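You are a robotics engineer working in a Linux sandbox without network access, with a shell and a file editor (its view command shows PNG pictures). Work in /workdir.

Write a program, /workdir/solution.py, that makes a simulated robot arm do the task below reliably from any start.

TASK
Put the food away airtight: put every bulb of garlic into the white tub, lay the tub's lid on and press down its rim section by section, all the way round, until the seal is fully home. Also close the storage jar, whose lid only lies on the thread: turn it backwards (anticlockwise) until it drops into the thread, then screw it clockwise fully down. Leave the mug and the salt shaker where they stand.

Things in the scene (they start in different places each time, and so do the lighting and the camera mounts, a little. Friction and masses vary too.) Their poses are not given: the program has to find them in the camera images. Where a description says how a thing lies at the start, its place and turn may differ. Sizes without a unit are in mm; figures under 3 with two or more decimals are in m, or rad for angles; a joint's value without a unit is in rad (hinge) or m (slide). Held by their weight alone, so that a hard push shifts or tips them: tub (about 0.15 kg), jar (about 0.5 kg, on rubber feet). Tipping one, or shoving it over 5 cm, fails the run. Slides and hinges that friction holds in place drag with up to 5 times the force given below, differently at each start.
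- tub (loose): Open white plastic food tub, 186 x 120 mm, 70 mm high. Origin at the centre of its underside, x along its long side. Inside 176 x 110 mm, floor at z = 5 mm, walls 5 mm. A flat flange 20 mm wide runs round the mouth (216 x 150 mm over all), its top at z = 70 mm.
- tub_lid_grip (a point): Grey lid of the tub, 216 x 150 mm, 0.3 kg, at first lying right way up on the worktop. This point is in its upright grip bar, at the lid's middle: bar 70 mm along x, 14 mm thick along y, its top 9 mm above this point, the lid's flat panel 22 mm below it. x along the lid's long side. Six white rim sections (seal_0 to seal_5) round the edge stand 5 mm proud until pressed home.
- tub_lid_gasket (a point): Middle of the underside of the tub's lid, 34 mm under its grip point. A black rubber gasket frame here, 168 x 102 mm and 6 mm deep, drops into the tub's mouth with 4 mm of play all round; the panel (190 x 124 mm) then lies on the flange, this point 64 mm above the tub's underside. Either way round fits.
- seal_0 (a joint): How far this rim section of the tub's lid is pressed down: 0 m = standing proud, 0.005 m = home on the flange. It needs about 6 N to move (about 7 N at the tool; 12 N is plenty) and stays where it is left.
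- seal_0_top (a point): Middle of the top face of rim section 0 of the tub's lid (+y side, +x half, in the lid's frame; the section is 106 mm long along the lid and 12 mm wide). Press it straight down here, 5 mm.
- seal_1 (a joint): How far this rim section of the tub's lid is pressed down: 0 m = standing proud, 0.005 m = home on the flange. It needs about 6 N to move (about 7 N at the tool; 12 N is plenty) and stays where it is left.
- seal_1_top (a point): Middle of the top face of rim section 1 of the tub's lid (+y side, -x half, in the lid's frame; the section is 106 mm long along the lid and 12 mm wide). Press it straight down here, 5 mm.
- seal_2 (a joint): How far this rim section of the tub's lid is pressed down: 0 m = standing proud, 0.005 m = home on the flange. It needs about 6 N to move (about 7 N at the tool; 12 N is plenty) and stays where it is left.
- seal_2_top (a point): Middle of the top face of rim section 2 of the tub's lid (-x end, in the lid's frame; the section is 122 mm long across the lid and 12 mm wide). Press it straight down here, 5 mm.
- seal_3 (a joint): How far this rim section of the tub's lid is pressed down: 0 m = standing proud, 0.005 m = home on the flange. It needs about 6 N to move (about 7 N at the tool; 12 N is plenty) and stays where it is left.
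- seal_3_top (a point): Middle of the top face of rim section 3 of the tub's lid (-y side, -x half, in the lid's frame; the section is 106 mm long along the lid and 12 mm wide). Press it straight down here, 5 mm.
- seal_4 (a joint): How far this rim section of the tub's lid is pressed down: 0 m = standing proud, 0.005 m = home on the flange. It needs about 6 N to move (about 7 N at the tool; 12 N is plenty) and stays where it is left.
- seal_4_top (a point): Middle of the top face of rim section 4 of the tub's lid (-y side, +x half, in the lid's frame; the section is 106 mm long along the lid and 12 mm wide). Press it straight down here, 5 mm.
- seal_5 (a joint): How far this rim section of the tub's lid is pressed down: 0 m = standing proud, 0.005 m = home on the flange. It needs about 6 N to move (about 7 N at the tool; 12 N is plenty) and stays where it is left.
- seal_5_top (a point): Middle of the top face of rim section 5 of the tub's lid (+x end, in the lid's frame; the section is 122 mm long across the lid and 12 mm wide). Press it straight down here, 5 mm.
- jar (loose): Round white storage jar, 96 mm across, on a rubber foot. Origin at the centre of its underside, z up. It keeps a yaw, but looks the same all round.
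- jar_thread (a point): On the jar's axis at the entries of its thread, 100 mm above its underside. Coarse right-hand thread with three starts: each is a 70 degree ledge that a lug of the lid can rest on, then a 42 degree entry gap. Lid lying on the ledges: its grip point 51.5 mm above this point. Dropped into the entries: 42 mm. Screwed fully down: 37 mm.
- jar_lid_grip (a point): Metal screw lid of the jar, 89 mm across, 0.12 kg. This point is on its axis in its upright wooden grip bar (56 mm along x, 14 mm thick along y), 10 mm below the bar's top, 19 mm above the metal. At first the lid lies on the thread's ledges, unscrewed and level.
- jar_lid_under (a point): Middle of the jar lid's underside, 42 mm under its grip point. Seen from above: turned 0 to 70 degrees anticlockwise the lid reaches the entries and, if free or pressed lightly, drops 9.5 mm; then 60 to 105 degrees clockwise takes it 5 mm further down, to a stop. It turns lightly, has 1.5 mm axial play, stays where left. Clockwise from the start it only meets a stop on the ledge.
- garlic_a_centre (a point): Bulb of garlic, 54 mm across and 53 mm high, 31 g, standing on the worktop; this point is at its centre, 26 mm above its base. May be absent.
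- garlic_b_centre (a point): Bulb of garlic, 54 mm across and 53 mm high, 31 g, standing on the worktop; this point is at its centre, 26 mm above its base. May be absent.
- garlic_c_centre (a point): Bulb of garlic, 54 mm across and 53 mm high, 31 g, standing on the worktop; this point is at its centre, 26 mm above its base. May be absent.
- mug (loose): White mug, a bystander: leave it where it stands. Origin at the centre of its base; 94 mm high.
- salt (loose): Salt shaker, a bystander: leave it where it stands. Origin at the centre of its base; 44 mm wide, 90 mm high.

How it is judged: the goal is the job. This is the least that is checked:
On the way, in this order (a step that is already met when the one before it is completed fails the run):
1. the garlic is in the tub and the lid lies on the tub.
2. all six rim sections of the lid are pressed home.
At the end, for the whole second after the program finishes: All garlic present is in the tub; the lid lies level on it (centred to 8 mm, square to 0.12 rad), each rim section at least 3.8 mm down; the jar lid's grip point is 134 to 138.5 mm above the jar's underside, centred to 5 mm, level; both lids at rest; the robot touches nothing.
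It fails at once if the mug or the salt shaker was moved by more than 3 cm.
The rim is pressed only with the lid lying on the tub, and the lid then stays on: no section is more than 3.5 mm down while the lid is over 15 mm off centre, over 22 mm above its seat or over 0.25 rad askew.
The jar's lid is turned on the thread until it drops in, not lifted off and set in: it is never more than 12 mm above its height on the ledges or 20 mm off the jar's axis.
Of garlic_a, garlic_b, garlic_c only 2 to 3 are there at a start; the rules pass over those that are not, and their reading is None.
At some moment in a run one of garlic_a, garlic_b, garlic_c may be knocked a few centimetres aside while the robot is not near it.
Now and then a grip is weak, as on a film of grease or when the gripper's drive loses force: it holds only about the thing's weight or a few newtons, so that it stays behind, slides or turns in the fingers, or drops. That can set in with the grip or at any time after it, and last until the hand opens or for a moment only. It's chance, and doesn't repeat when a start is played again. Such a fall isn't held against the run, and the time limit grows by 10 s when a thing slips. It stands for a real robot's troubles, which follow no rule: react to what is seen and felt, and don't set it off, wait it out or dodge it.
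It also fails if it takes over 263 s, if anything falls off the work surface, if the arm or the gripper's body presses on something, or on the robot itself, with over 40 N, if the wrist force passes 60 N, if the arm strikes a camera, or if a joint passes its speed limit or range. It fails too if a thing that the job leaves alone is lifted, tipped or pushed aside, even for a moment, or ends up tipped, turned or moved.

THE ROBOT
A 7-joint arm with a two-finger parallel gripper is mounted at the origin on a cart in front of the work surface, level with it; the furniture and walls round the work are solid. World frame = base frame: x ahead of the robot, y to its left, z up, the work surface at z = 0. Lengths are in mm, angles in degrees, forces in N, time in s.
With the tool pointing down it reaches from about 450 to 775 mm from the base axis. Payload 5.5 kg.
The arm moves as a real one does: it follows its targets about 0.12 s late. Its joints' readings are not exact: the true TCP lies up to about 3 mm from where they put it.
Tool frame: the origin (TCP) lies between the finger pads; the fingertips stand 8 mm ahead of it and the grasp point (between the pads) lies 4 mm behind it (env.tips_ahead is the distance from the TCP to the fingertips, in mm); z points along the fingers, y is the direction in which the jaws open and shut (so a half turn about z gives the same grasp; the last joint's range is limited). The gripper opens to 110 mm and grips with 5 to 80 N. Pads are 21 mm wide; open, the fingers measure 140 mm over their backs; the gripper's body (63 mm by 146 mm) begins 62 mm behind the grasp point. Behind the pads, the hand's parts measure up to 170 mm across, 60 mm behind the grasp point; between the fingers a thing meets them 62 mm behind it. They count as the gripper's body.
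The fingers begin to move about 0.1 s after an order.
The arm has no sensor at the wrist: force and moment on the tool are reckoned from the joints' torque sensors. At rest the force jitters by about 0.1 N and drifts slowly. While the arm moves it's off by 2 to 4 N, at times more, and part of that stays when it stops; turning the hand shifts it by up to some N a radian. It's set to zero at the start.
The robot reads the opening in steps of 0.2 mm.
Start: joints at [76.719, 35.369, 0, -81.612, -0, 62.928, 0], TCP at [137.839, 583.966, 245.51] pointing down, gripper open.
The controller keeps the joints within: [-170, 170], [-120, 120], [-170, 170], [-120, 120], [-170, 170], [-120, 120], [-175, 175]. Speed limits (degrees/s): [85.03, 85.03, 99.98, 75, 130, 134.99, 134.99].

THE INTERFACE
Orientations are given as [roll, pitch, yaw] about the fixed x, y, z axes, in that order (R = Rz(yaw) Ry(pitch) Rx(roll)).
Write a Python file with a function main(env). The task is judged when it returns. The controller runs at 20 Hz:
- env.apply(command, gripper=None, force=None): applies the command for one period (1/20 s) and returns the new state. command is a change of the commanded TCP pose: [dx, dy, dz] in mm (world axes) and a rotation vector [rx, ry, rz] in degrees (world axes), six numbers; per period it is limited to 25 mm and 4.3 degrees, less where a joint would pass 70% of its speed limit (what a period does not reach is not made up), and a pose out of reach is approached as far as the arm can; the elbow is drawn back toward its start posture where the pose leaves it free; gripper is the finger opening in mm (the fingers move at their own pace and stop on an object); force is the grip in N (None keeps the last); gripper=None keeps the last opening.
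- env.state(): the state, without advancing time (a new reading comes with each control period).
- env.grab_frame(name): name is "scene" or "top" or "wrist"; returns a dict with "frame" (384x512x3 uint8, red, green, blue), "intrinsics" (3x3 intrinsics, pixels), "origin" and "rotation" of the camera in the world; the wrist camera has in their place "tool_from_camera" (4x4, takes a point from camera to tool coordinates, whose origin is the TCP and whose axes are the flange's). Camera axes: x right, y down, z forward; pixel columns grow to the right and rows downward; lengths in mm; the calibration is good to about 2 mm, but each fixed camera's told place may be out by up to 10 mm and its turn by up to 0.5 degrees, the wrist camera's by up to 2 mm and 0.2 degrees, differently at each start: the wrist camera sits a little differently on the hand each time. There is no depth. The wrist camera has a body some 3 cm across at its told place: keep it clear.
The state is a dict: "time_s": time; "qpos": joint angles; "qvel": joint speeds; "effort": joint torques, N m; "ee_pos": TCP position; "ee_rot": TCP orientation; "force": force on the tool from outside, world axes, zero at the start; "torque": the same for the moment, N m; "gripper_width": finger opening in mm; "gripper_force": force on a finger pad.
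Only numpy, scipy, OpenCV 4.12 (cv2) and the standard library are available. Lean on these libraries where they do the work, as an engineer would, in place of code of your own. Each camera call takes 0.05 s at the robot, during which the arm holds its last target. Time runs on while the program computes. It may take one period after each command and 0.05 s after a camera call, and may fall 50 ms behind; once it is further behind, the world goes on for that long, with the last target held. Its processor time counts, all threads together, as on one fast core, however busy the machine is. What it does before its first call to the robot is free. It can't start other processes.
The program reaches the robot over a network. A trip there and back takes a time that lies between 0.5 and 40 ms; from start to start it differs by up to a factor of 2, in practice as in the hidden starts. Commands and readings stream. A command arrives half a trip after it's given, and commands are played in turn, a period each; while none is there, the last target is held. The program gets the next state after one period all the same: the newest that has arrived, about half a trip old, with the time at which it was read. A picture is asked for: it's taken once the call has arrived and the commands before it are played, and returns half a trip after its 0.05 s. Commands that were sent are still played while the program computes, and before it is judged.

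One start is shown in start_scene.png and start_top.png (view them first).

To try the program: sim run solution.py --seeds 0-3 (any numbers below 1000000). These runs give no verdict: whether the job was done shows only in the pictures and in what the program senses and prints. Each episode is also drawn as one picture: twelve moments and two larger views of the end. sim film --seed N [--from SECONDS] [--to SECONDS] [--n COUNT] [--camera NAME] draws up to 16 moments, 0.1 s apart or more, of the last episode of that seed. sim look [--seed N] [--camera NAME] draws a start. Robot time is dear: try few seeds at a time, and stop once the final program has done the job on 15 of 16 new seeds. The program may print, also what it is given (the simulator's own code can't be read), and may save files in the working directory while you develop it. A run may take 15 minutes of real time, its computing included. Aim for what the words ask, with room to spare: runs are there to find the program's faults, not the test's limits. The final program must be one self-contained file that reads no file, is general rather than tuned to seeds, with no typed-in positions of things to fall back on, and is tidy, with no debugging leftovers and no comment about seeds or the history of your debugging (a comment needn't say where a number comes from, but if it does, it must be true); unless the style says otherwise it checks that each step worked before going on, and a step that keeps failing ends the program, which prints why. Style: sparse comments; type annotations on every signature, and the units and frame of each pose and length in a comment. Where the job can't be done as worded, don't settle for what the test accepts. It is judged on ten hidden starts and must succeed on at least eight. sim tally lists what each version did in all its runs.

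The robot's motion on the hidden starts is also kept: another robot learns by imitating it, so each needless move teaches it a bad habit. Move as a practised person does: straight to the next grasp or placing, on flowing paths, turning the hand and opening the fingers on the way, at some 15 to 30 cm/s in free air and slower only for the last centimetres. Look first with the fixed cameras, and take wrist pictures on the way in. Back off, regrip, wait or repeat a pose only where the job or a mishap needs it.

View /workdir/start_scene.png

View /workdir/start_top.png

```bash
cd /workdir; ls -la; sim --help; sim run --help; sim look --help; sim film --help; nproc; python3 -V; python3 -c "import scipy,numpy;print(scipy.__version__,numpy.__version__)"; pip list 2>/dev/null
```

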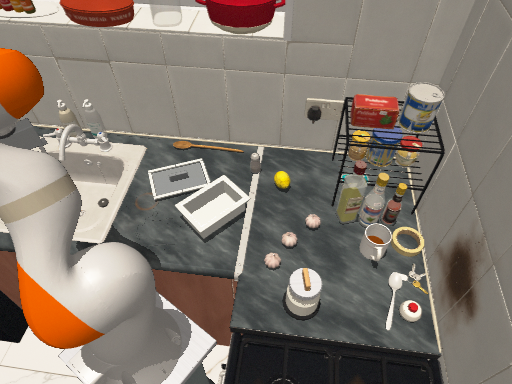

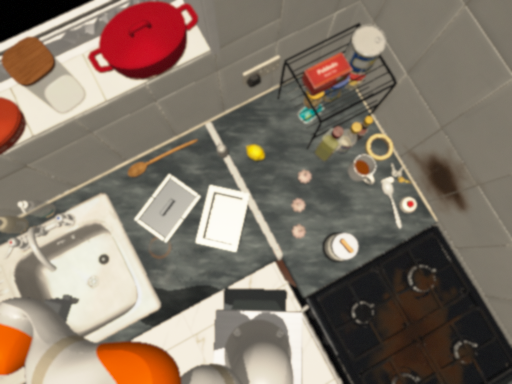

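```text
total 576
drwxr-xr-x  3 agent agent   4096 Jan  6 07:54 .
drwxr-xr-x 23 root  root    4096 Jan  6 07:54 ..
drwxr-xr-x  2 agent agent   4096 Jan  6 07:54 pics
-rw-r--r--  1 agent agent 305235 Jan  1  1970 start_scene.png
-rw-r--r--  1 agent agent 267222 Jan  1  1970 start_top.png
usage: sim [-h] {run,look,film,tally} ...

positional arguments:
  {run,look,film,tally}

options:
  -h, --help            show this help message and exit
usage: sim run [-h] [--seeds SEEDS] [--film] program

positional arguments:
  program

options:
  -h, --help     show this help message and exit
  --seeds SEEDS
  --film
usage: sim look [-h] [--seed SEED] [--camera CAMERA]

options:
  -h, --help       show this help message and exit
  --seed SEED
  --camera CAMERA
usage: sim film [-h] [--seed SEED] [--from START] [--to STOP] [--n N]
                [--camera CAMERA]

options:
  -h, --help       show this help message and exit
  --seed SEED
  --from START
  --to STOP
  --n N
  --camera CAMERA
4
Python 3.13.15
1.16.1 2.3.5
```

```bash
cd /workdir; mkdir -p d; cat > grab.py <<'E'
import numpy as np, pickle, time, os
def main(env):
    s=env.state(); print(s, env.tips_ahead, [a for a in dir(env) if not a.startswith('_')])
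    out={'state':s}
    for n in ('scene','top','wrist'):
        f=env.grab_frame(n); out[n]=f
        print(n,{k:np.round(v,3).tolist() for k,v in f.items() if k!='frame'})
    out['top2']=env.grab_frame('top');out['scene2']=env.grab_frame('scene')
    k=len(os.listdir('/workdir/d'))
    pickle.dump(out,open('/workdir/d/s%d.pkl'%time.time_ns(),'wb'))
E
time sim run grab.py --seeds 0-1; ls d pics
```

```text
seed 0: ran (1.62 s)
  peaks (forces smoothed over 0.04 s; joint_speed as a share of its limit): {'wrist_N': 0.03, 'joint_speed': 0.0}
  printed:
    {'time_s': 0.0, 'qpos': array([ 7.67187557e+01,  3.53685291e+01,  5.63394302e-04, -8.16119784e+01,
           -3.04331164e-06,  6.29272313e+01,  5.53463379e-04]), 'qvel': array([-0.0372164 , -0.00406721, -0.04938736,  0.01499968,  0.02997304,
            0.04979686,  0.00200718]), 'effort': array([-2.37650087e-02, -6.02303689e+01, -5.04080944e-01,  2.46732370e+01,
           -6.40377712e-01,  1.50558484e-02,  2.34876844e-02]), 'ee_pos': array([137.83752649, 583.97125379, 245.5126783 ]), 'ee_rot': array([ 1.79999676e+02,  9.22612054e-02, -1.03281337e+02]), 'force': array([0., 0., 0.]), 'torque': array([-0.00292537, -0.00189223, -0.00440021]), 'gripper_force': 0.0, 'gripper_width': 110.594} 8.0 ['Unreachable', 'apply', 'grab_frame', 'state', 'tips_ahead']
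    scene {'intrinsics': [[380.623, 0.0, 252.634], [0.0, 380.623, 193.504], [0.0, 0.0, 1.0]], 'origin': [-84.324, -482.232, 1069.637], 'rotation': [-139.969, 1.484, -52.84]}
    top {'intrinsics': [[391.74, 0.0, 254.888], [0.0, 391.74, 195.83], [0.0, 0.0, 1.0]], 'origin': [359.442, 55.807, 1477.692], 'rotation': [-171.119, -0.1, -90.013]}
    wrist {'intrinsics': [[271.046, 0.0, 256.142], [0.0, 271.046, 192.878], [0.0, 0.0, 1.0]], 'tool_from_camera': [[-0.001, 0.952, 0.305, -78.14], [-1.0, -0.001, -0.0, 11.901], [-0.0, -0.305, 0.952, -129.887], [0.0, 0.0, 0.0, 1.0]]}
seed 1: ran (1.61 s)
  peaks (forces smoothed over 0.04 s; joint_speed as a share of its limit): {'wrist_N': 0.03, 'joint_speed': 0.0}
  printed:
    {'time_s': 0.0, 'qpos': array([ 7.67191121e+01,  3.53688557e+01,  6.63738445e-05, -8.16123332e+01,
            9.76330783e-05,  6.29281740e+01, -1.50971645e-04]), 'qvel': array([-0.03115832,  0.01131814,  0.02965202,  0.05083897,  0.03517333,
            0.01835071,  0.01387605]), 'effort': array([-2.03607898e-02, -6.02050382e+01, -4.91903591e-01,  2.47033903e+01,
           -6.17813516e-01,  2.47845817e-02,  2.30910750e-02]), 'ee_pos': array([137.83632367, 583.96330267, 245.50704087]), 'ee_rot': array([ 1.79999875e+02,  9.06371649e-02, -1.03280727e+02]), 'force': array([0., 0., 0.]), 'torque': array([ 0.00434218, -0.0099347 ,  0.00293928]), 'gripper_force': 0.0, 'gripper_width': 110.594} 8.0 ['Unreachable', 'apply', 'grab_frame', 'state', 'tips_ahead']
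    scene {'intrinsics': [[380.623, 0.0, 252.634], [0.0, 380.623, 193.504], [0.0, 0.0, 1.0]], 'origin': [-66.423, -462.679, 1068.475], 'rotation': [-139.234, 0.24, -51.904]}
    top {'intrinsics': [[391.74, 0.0, 254.888], [0.0, 391.74, 195.83], [0.0, 0.0, 1.0]], 'origin': [354.271, 46.626, 1470.033], 'rotation': [-172.438, -0.057, -91.089]}
    wrist {'intrinsics': [[271.046, 0.0, 256.142], [0.0, 271.046, 192.878], [0.0, 0.0, 1.0]], 'tool_from_camera': [[-0.001, 0.952, 0.305, -78.14], [-1.0, -0.001, -0.0, 11.9], [-0.0, -0.305, 0.952, -129.888], [0.0, 0.0, 0.0, 1.0]]}
2 run
d:
s1799222159759082856.pkl
s1799222159878406039.pkl

pics:

real	0m9.076s
user	0m0.035s
sys	0m0.008s
```

```bash
cd /workdir; time sim run grab.py --seeds 2-13 | grep -v "^    {" | grep -E "seed|top|scene" ; ls d pics; cat > v.py <<'E'
import pickle,glob,cv2,numpy as np
fs=sorted(glob.glob('d/s*.pkl'))
D=[pickle.load(open(f,'rb')) for f in fs]
for n in ('top','scene','wrist'):
  for k in range(0,len(D),6):
    ims=[d[n]['frame'][:,:,::-1] for d in D[k:k+6]]
    while len(ims)<6: ims.append(ims[0]*0)
    cv2.imwrite(f'pics/m_{n}{k//6}.png',np.vstack([np.hstack(ims[:3]),np.hstack(ims[3:])]))
E
python3 v.py
```

```text
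seed 2: ran (1.6 s)
    scene {'intrinsics': [[380.623, 0.0, 252.634], [0.0, 380.623, 193.504], [0.0, 0.0, 1.0]], 'origin': [-90.271, -479.309, 1074.263], 'rotation': [-139.778, 0.074, -51.657]}
    top {'intrinsics': [[391.74, 0.0, 254.888], [0.0, 391.74, 195.83], [0.0, 0.0, 1.0]], 'origin': [344.049, 37.189, 1503.371], 'rotation': [-171.235, 0.476, -91.706]}
seed 3: ran (1.6 s)
    scene {'intrinsics': [[380.623, 0.0, 252.634], [0.0, 380.623, 193.504], [0.0, 0.0, 1.0]], 'origin': [-79.417, -466.729, 1078.817], 'rotation': [-139.592, -1.144, -49.383]}
    top {'intrinsics': [[391.74, 0.0, 254.888], [0.0, 391.74, 195.83], [0.0, 0.0, 1.0]], 'origin': [358.834, 37.012, 1497.444], 'rotation': [-172.05, 0.109, -90.701]}
seed 4: ran (1.61 s)
    scene {'intrinsics': [[380.623, 0.0, 252.634], [0.0, 380.623, 193.504], [0.0, 0.0, 1.0]], 'origin': [-73.356, -457.132, 1093.709], 'rotation': [-140.946, -0.099, -52.105]}
    top {'intrinsics': [[391.74, 0.0, 254.888], [0.0, 391.74, 195.83], [0.0, 0.0, 1.0]], 'origin': [357.281, 44.252, 1464.882], 'rotation': [-171.009, -0.167, -92.021]}
seed 5: ran (1.6 s)
    scene {'intrinsics': [[380.623, 0.0, 252.634], [0.0, 380.623, 193.504], [0.0, 0.0, 1.0]], 'origin': [-75.513, -452.044, 1069.24], 'rotation': [-138.738, 0.474, -53.079]}
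    top {'intrinsics': [[391.74, 0.0, 254.888], [0.0, 391.74, 195.83], [0.0, 0.0, 1.0]], 'origin': [332.957, 43.712, 1496.066], 'rotation': [-170.655, -0.047, -91.283]}
seed 6: ran (1.62 s)
    scene {'intrinsics': [[380.623, 0.0, 252.634], [0.0, 380.623, 193.504], [0.0, 0.0, 1.0]], 'origin': [-65.657, -450.99, 1094.418], 'rotation': [-139.944, 0.707, -52.718]}
    top {'intrinsics': [[391.74, 0.0, 254.888], [0.0, 391.74, 195.83], [0.0, 0.0, 1.0]], 'origin': [338.968, 25.987, 1499.825], 'rotation': [-171.433, -0.062, -88.553]}
seed 7: ran (1.6 s)
    scene {'intrinsics': [[380.623, 0.0, 252.634], [0.0, 380.623, 193.504], [0.0, 0.0, 1.0]], 'origin': [-99.325, -472.261, 1064.074], 'rotation': [-138.376, 0.742, -54.044]}
    top {'intrinsics': [[391.74, 0.0, 254.888], [0.0, 391.74, 195.83], [0.0, 0.0, 1.0]], 'origin': [354.585, 53.438, 1467.79], 'rotation': [-171.798, -1.364, -90.796]}
seed 8: ran (1.62 s)
    scene {'intrinsics': [[380.623, 0.0, 252.634], [0.0, 380.623, 193.504], [0.0, 0.0, 1.0]], 'origin': [-96.895, -460.377, 1087.114], 'rotation': [-138.778, -1.061, -53.035]}
    top {'intrinsics': [[391.74, 0.0, 254.888], [0.0, 391.74, 195.83], [0.0, 0.0, 1.0]], 'origin': [331.74, 48.257, 1491.848], 'rotation': [-170.414, -0.555, -91.72]}
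seed 9: ran (1.6 s)
    scene {'intrinsics': [[380.623, 0.0, 252.634], [0.0, 380.623, 193.504], [0.0, 0.0, 1.0]], 'origin': [-90.234, -447.884, 1068.313], 'rotation': [-139.798, 0.324, -53.582]}
    top {'intrinsics': [[391.74, 0.0, 254.888], [0.0, 391.74, 195.83], [0.0, 0.0, 1.0]], 'origin': [333.091, 41.155, 1495.857], 'rotation': [-170.42, 0.616, -89.51]}
seed 10: ran (1.59 s)
    scene {'intrinsics': [[380.623, 0.0, 252.634], [0.0, 380.623, 193.504], [0.0, 0.0, 1.0]], 'origin': [-97.542, -457.45, 1067.447], 'rotation': [-138.832, -1.011, -52.31]}
    top {'intrinsics': [[391.74, 0.0, 254.888], [0.0, 391.74, 195.83], [0.0, 0.0, 1.0]], 'origin': [345.872, 37.603, 1501.213], 'rotation': [-171.469, -0.362, -91.729]}
seed 11: ran (1.59 s)
    scene {'intrinsics': [[380.623, 0.0, 252.634], [0.0, 380.623, 193.504], [0.0, 0.0, 1.0]], 'origin': [-97.75, -457.422, 1087.507], 'rotation': [-139.989, -0.744, -50.71]}
    top {'intrinsics': [[391.74, 0.0, 254.888], [0.0, 391.74, 195.83], [0.0, 0.0, 1.0]], 'origin': [331.694, 42.153, 1469.601], 'rotation': [-170.217, -0.055, -89.38]}
seed 12: ran (1.6 s)
    scene {'intrinsics': [[380.623, 0.0, 252.634], [0.0, 380.623, 193.504], [0.0, 0.0, 1.0]], 'origin': [-68.771, -463.804, 1081.284], 'rotation': [-140.909, -0.338, -51.008]}
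    top {'intrinsics': [[391.74, 0.0, 254.888], [0.0, 391.74, 195.83], [0.0, 0.0, 1.0]], 'origin': [335.439, 36.467, 1499.913], 'rotation': [-170.802, -0.136, -88.728]}
seed 13: ran (1.62 s)
    scene {'intrinsics': [[380.623, 0.0, 252.634], [0.0, 380.623, 193.504], [0.0, 0.0, 1.0]], 'origin': [-81.785, -461.151, 1069.575], 'rotation': [-140.362, -0.829, -51.599]}
    top {'intrinsics': [[391.74, 0.0, 254.888], [0.0, 391.74, 195.83], [0.0, 0.0, 1.0]], 'origin': [356.657, 31.083, 1479.889], 'rotation': [-171.932, 1.016, -91.123]}
d:
s1799222159759082856.pkl
s1799222159878406039.pkl
s1799222180778797757.pkl
s1799222182054268158.pkl
s1799222182360390372.pkl
s1799222182401802032.pkl
s1799222190667824302.pkl
s1799222193310165354.pkl
s1799222195991493390.pkl
s1799222196247975337.pkl
s1799222200616114134.pkl
s1799222204683768878.pkl
s1799222205447462529.pkl
s1799222205783133882.pkl

pics:

real	0m35.785s
user	0m0.031s
sys	0m0.017s
```

View /workdir/pics/m_top0.png

View /workdir/pics/m_top1.png

View /workdir/pics/m_scene0.png

View /workdir/pics/m_scene1.png

View /workdir/pics/m_wrist0.png

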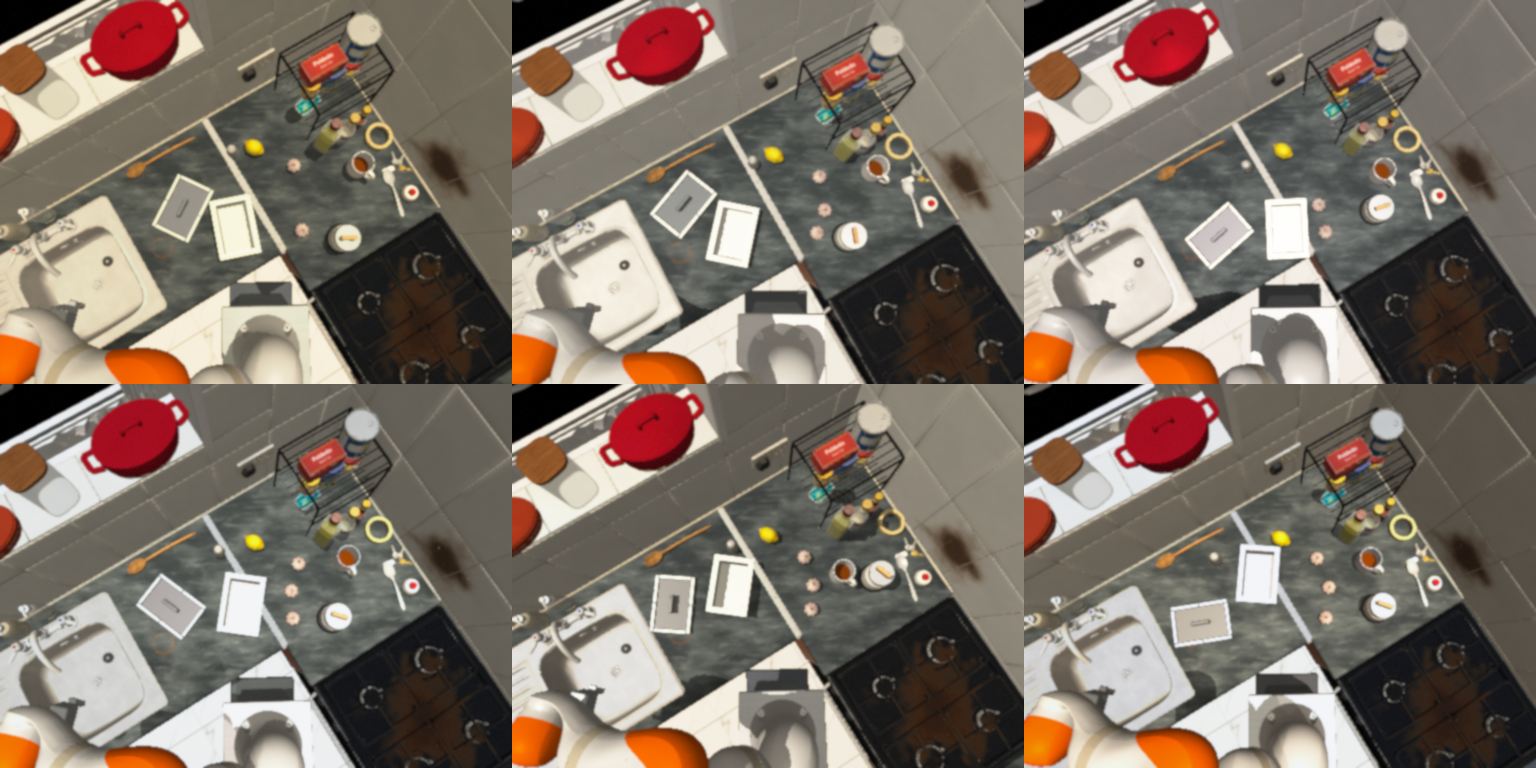

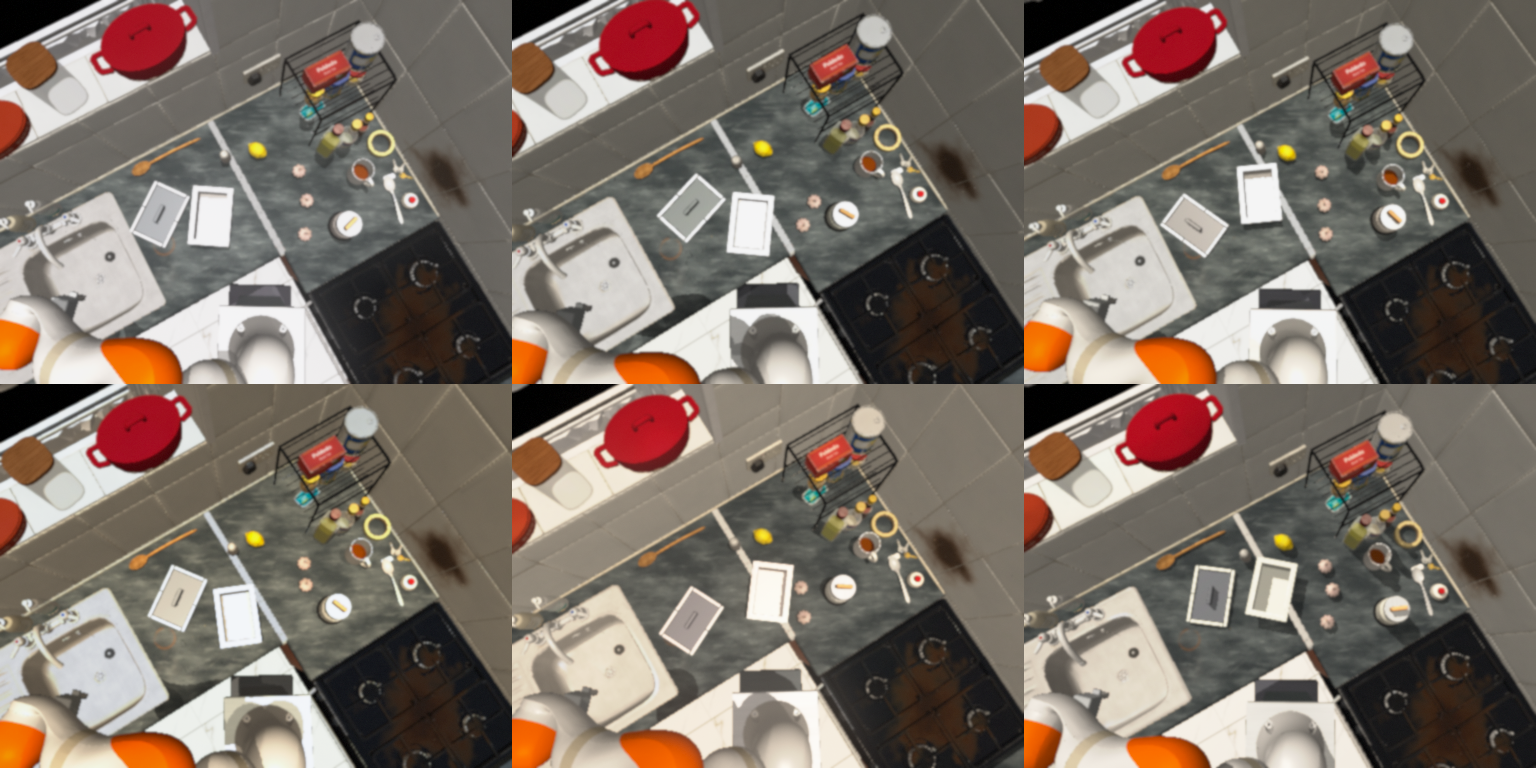

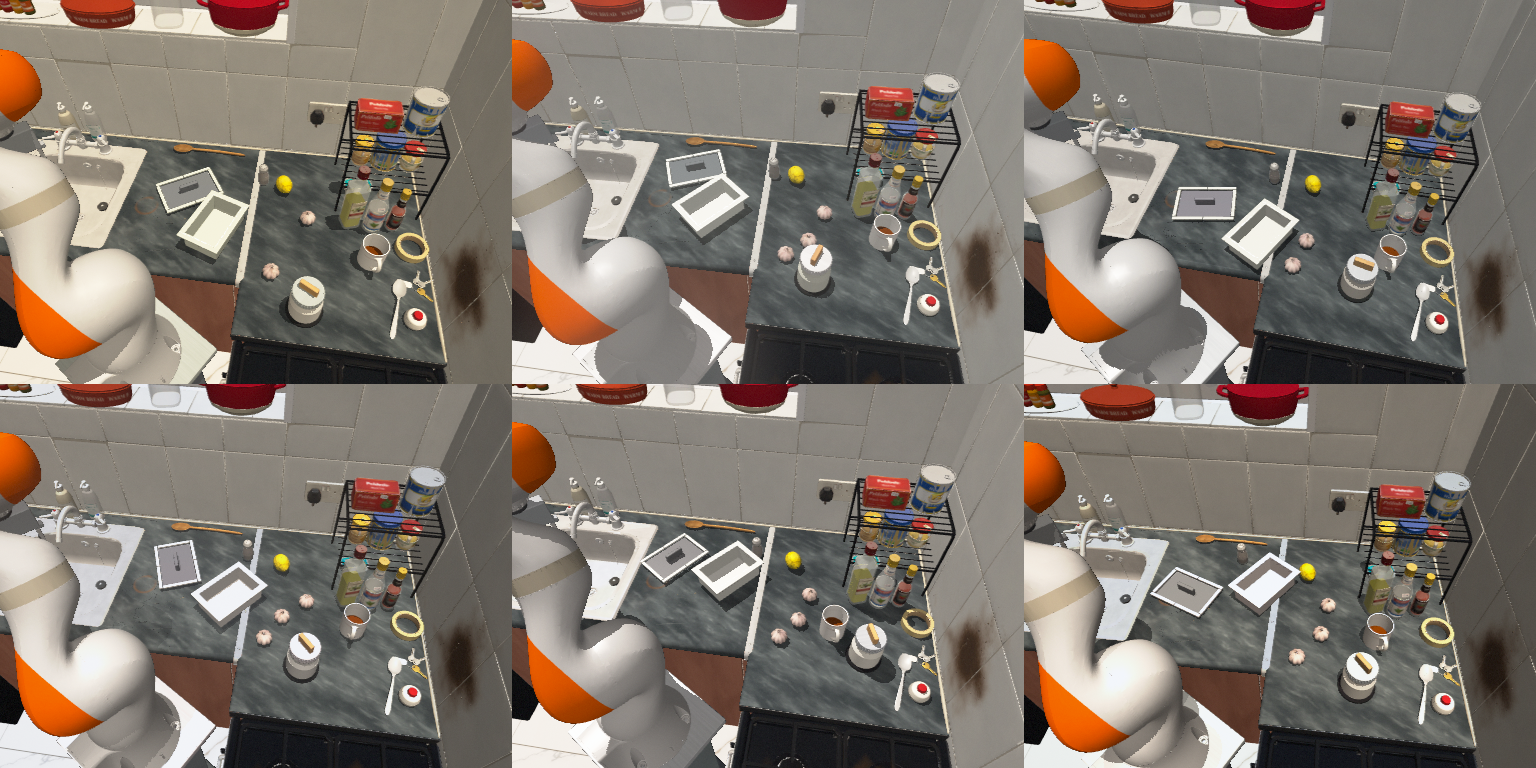

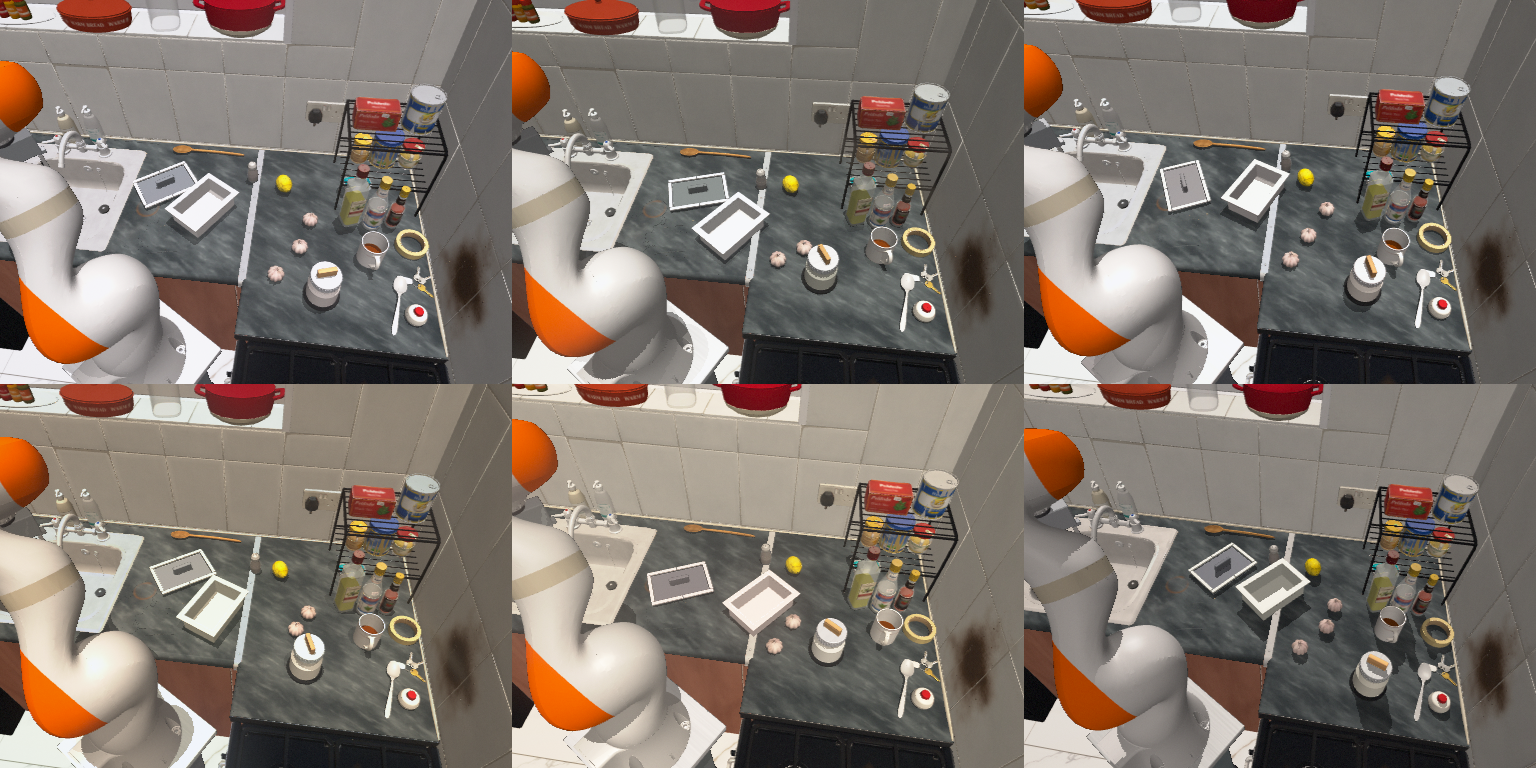

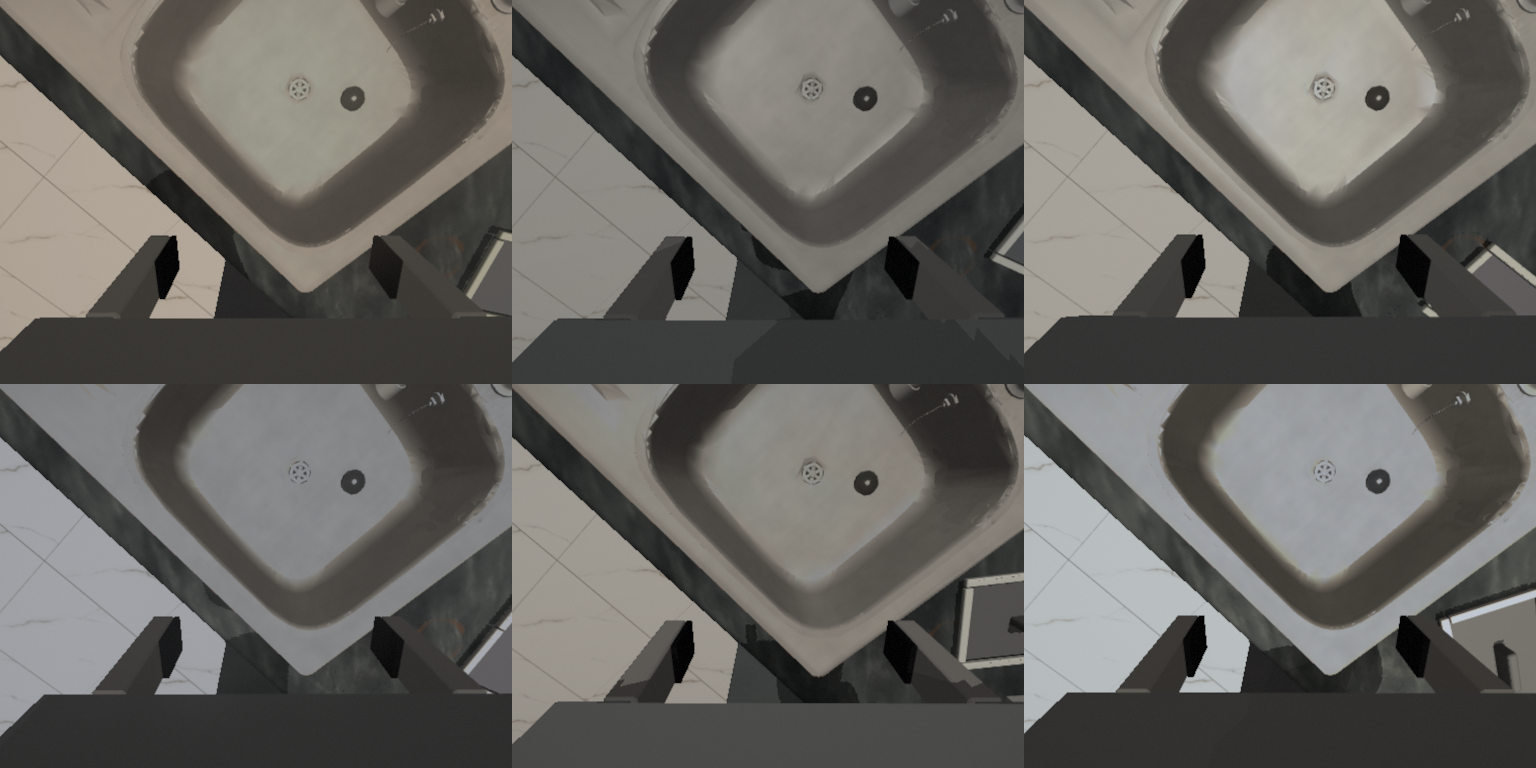

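```bash
cd /workdir; cat > v2.py <<'E'
import pickle,glob,cv2,numpy as np
from scipy.spatial.transform import Rotation as R
fs=sorted(glob.glob('d/s*.pkl'))
D=[pickle.load(open(f,'rb')) for f in fs]
def ortho(f,z,res=1.0,x0=250,x1=950,y0=-600,y1=550):
    Rm=R.from_euler('xyz',f['rotation'],degrees=True).as_matrix()
    xs=np.arange(x1,x0,-res);ys=np.arange(y1,y0,-res)
    X,Y=np.meshgrid(xs,ys,indexing='ij')
    P=(np.stack([X,Y,X*0+z],-1)-f['origin'])@Rm@np.array(f['intrinsics']).T
    im=cv2.remap(f['frame'][:,:,::-1].copy(),(P[...,0]/P[...,2]).astype('f4'),(P[...,1]/P[...,2]).astype('f4'),cv2.INTER_CUBIC)
    for x in range(300,x1,100):
        for y in range(-500,y1,100):
            cv2.drawMarker(im,(int((y1-y)/res),int((x1-x)/res)),(0,255,0),cv2.MARKER_CROSS,5)
    return im
cv2.imwrite('pics/o.png',np.vstack([ortho(D[4]['top'],0),ortho(D[4]['scene'],0)]))
for d in D:
    print(np.abs(d['top']['frame'].astype(int)-d['top2']['frame']).std(),np.abs(d['scene']['frame'].astype(int)-d['scene2']['frame']).std())
E
python3 v2.py
```

View /workdir/pics/o.png

```text
0.7205038001801103 1.0826536703488516
0.6952357835151112 1.0065885178255074
0.6926225480492473 1.0994206487332678
0.7231811839187148 1.1299317703843006
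0.7225335123524755 1.0973260691379823
0.7352892848013522 1.1580199021126385
0.6762180347016438 1.0722462807666118
0.7360352694448156 1.0891513244015825
0.7316202814726386 1.1486763559789086
0.7282568932640008 1.0362026577761407
0.6872701481904554 1.0408141220659068
0.7205369780398114 1.1715344155622938
0.7268029357776877 1.1605387488766492
0.667479576312404 1.0974784256309893
```

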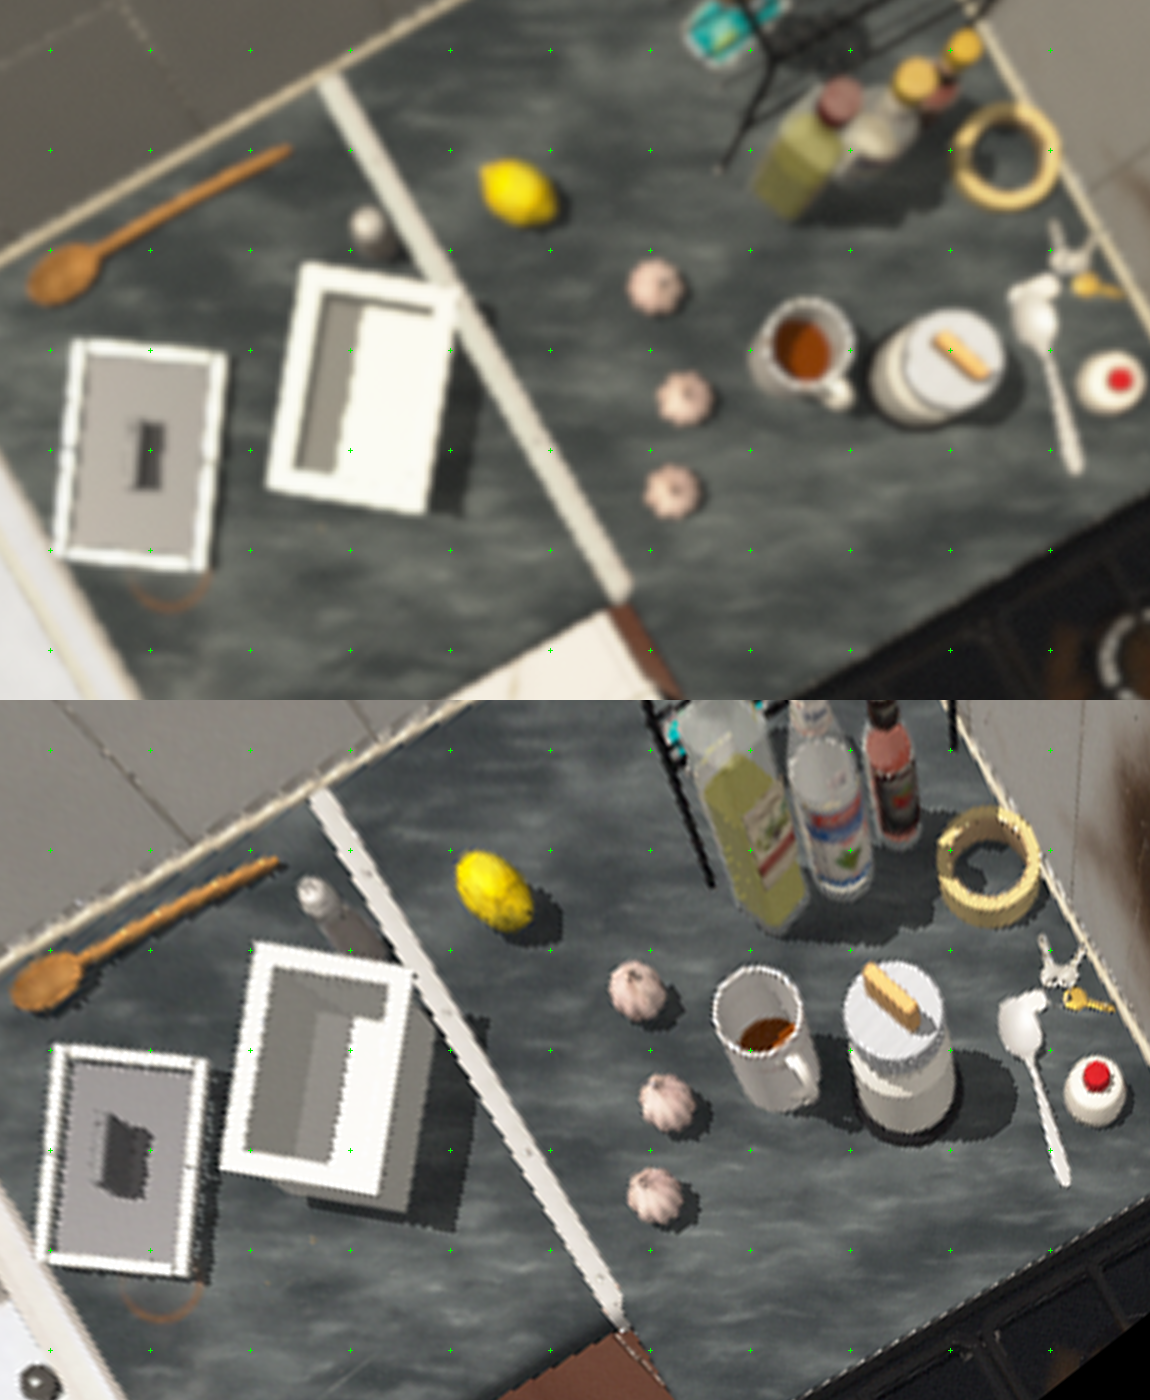

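```bash
cd /workdir; cat > ex1.py <<'E'
import numpy as np, pickle, time
from scipy.spatial.transform import Rotation as R
def main(env):
    log=[];pics=[]
    s=env.state(); p=s['ee_pos'].copy(); yaw=[76.72]
    def snap(n='wrist'):
        a=env.state(); f=env.grab_frame(n); b=env.state(); pics.append((n,f,a,b,len(log)))
    def go(t,y,T,g=None,every=0,rest=8):
        nonlocal p
        n=int(T*20); p0=p.copy(); y0=yaw[0]
        for i in range(1,n+1+rest):
            u=min(i/n,1); u=u*u*(3-2*u)
            q=p0+(np.array(t)-p0)*u; yy=y0+(y-y0)*u
            st=env.apply([*(q-p),0,0,yy-yaw[0]],gripper=g); p=q; yaw[0]=yy
            log.append((p.copy(),yy,st))
            if every and i%every==0 and i<n: snap()
    snap('top');snap('scene')
    go([480,400,200],0,2.5); snap()
    go([540,180,230],0,1.5,every=7); snap()
    go([540,180,150],0,1.,g=70); snap();snap('top');snap('scene')
    go([560,-110,200],0,2.,every=9); snap()
    go([590,-110,110],0,1.,g=80); snap();snap('top');snap('scene')
    go([590,-110,260],0,1.)
    go([610,-360,250],0,1.6,g=40); snap()
    go([610,-360,200],40,1.2); snap();snap('top');snap('scene')
    go([610,-360,200],-60,2.5,g=0); snap()
    go([500,0,260],0,2.5)
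    go([490,400,160],0,2.5,g=40)
    go([490,400,90],0,1); snap()
    pickle.dump((log,pics),open('/workdir/ex1.pkl','wb'))
E
python3 - <<'E'
import pickle,glob
for f in sorted(glob.glob('/workdir/d/s*.pkl')): print(f,pickle.load(open(f,'rb'))['top']['origin'])
E
```

```text
/workdir/d/s1799222159759082856.pkl [ 354.27078298   46.62627822 1470.03272212]
/workdir/d/s1799222159878406039.pkl [ 359.44165841   55.80693547 1477.6924534 ]
/workdir/d/s1799222180778797757.pkl [ 358.83414594   37.01168637 1497.44376155]
/workdir/d/s1799222182054268158.pkl [ 357.28114018   44.25225693 1464.88220075]
/workdir/d/s1799222182360390372.pkl [ 344.04927462   37.1887897  1503.370692  ]
/workdir/d/s1799222182401802032.pkl [ 332.95691971   43.71204231 1496.06566183]
/workdir/d/s1799222190667824302.pkl [ 338.96822811   25.98689005 1499.82506614]
/workdir/d/s1799222193310165354.pkl [ 354.58512639   53.43790778 1467.78955739]
/workdir/d/s1799222195991493390.pkl [ 333.09064652   41.15458328 1495.85653153]
/workdir/d/s1799222196247975337.pkl [ 331.7401759    48.25690679 1491.84819461]
/workdir/d/s1799222200616114134.pkl [ 345.87196055   37.60303976 1501.21319347]
/workdir/d/s1799222204683768878.pkl [ 331.6935494    42.15312843 1469.60138639]
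/workdir/d/s1799222205447462529.pkl [ 335.43916847   36.46746714 1499.91310099]
/workdir/d/s1799222205783133882.pkl [ 356.65745451   31.08259864 1479.88904803]
```

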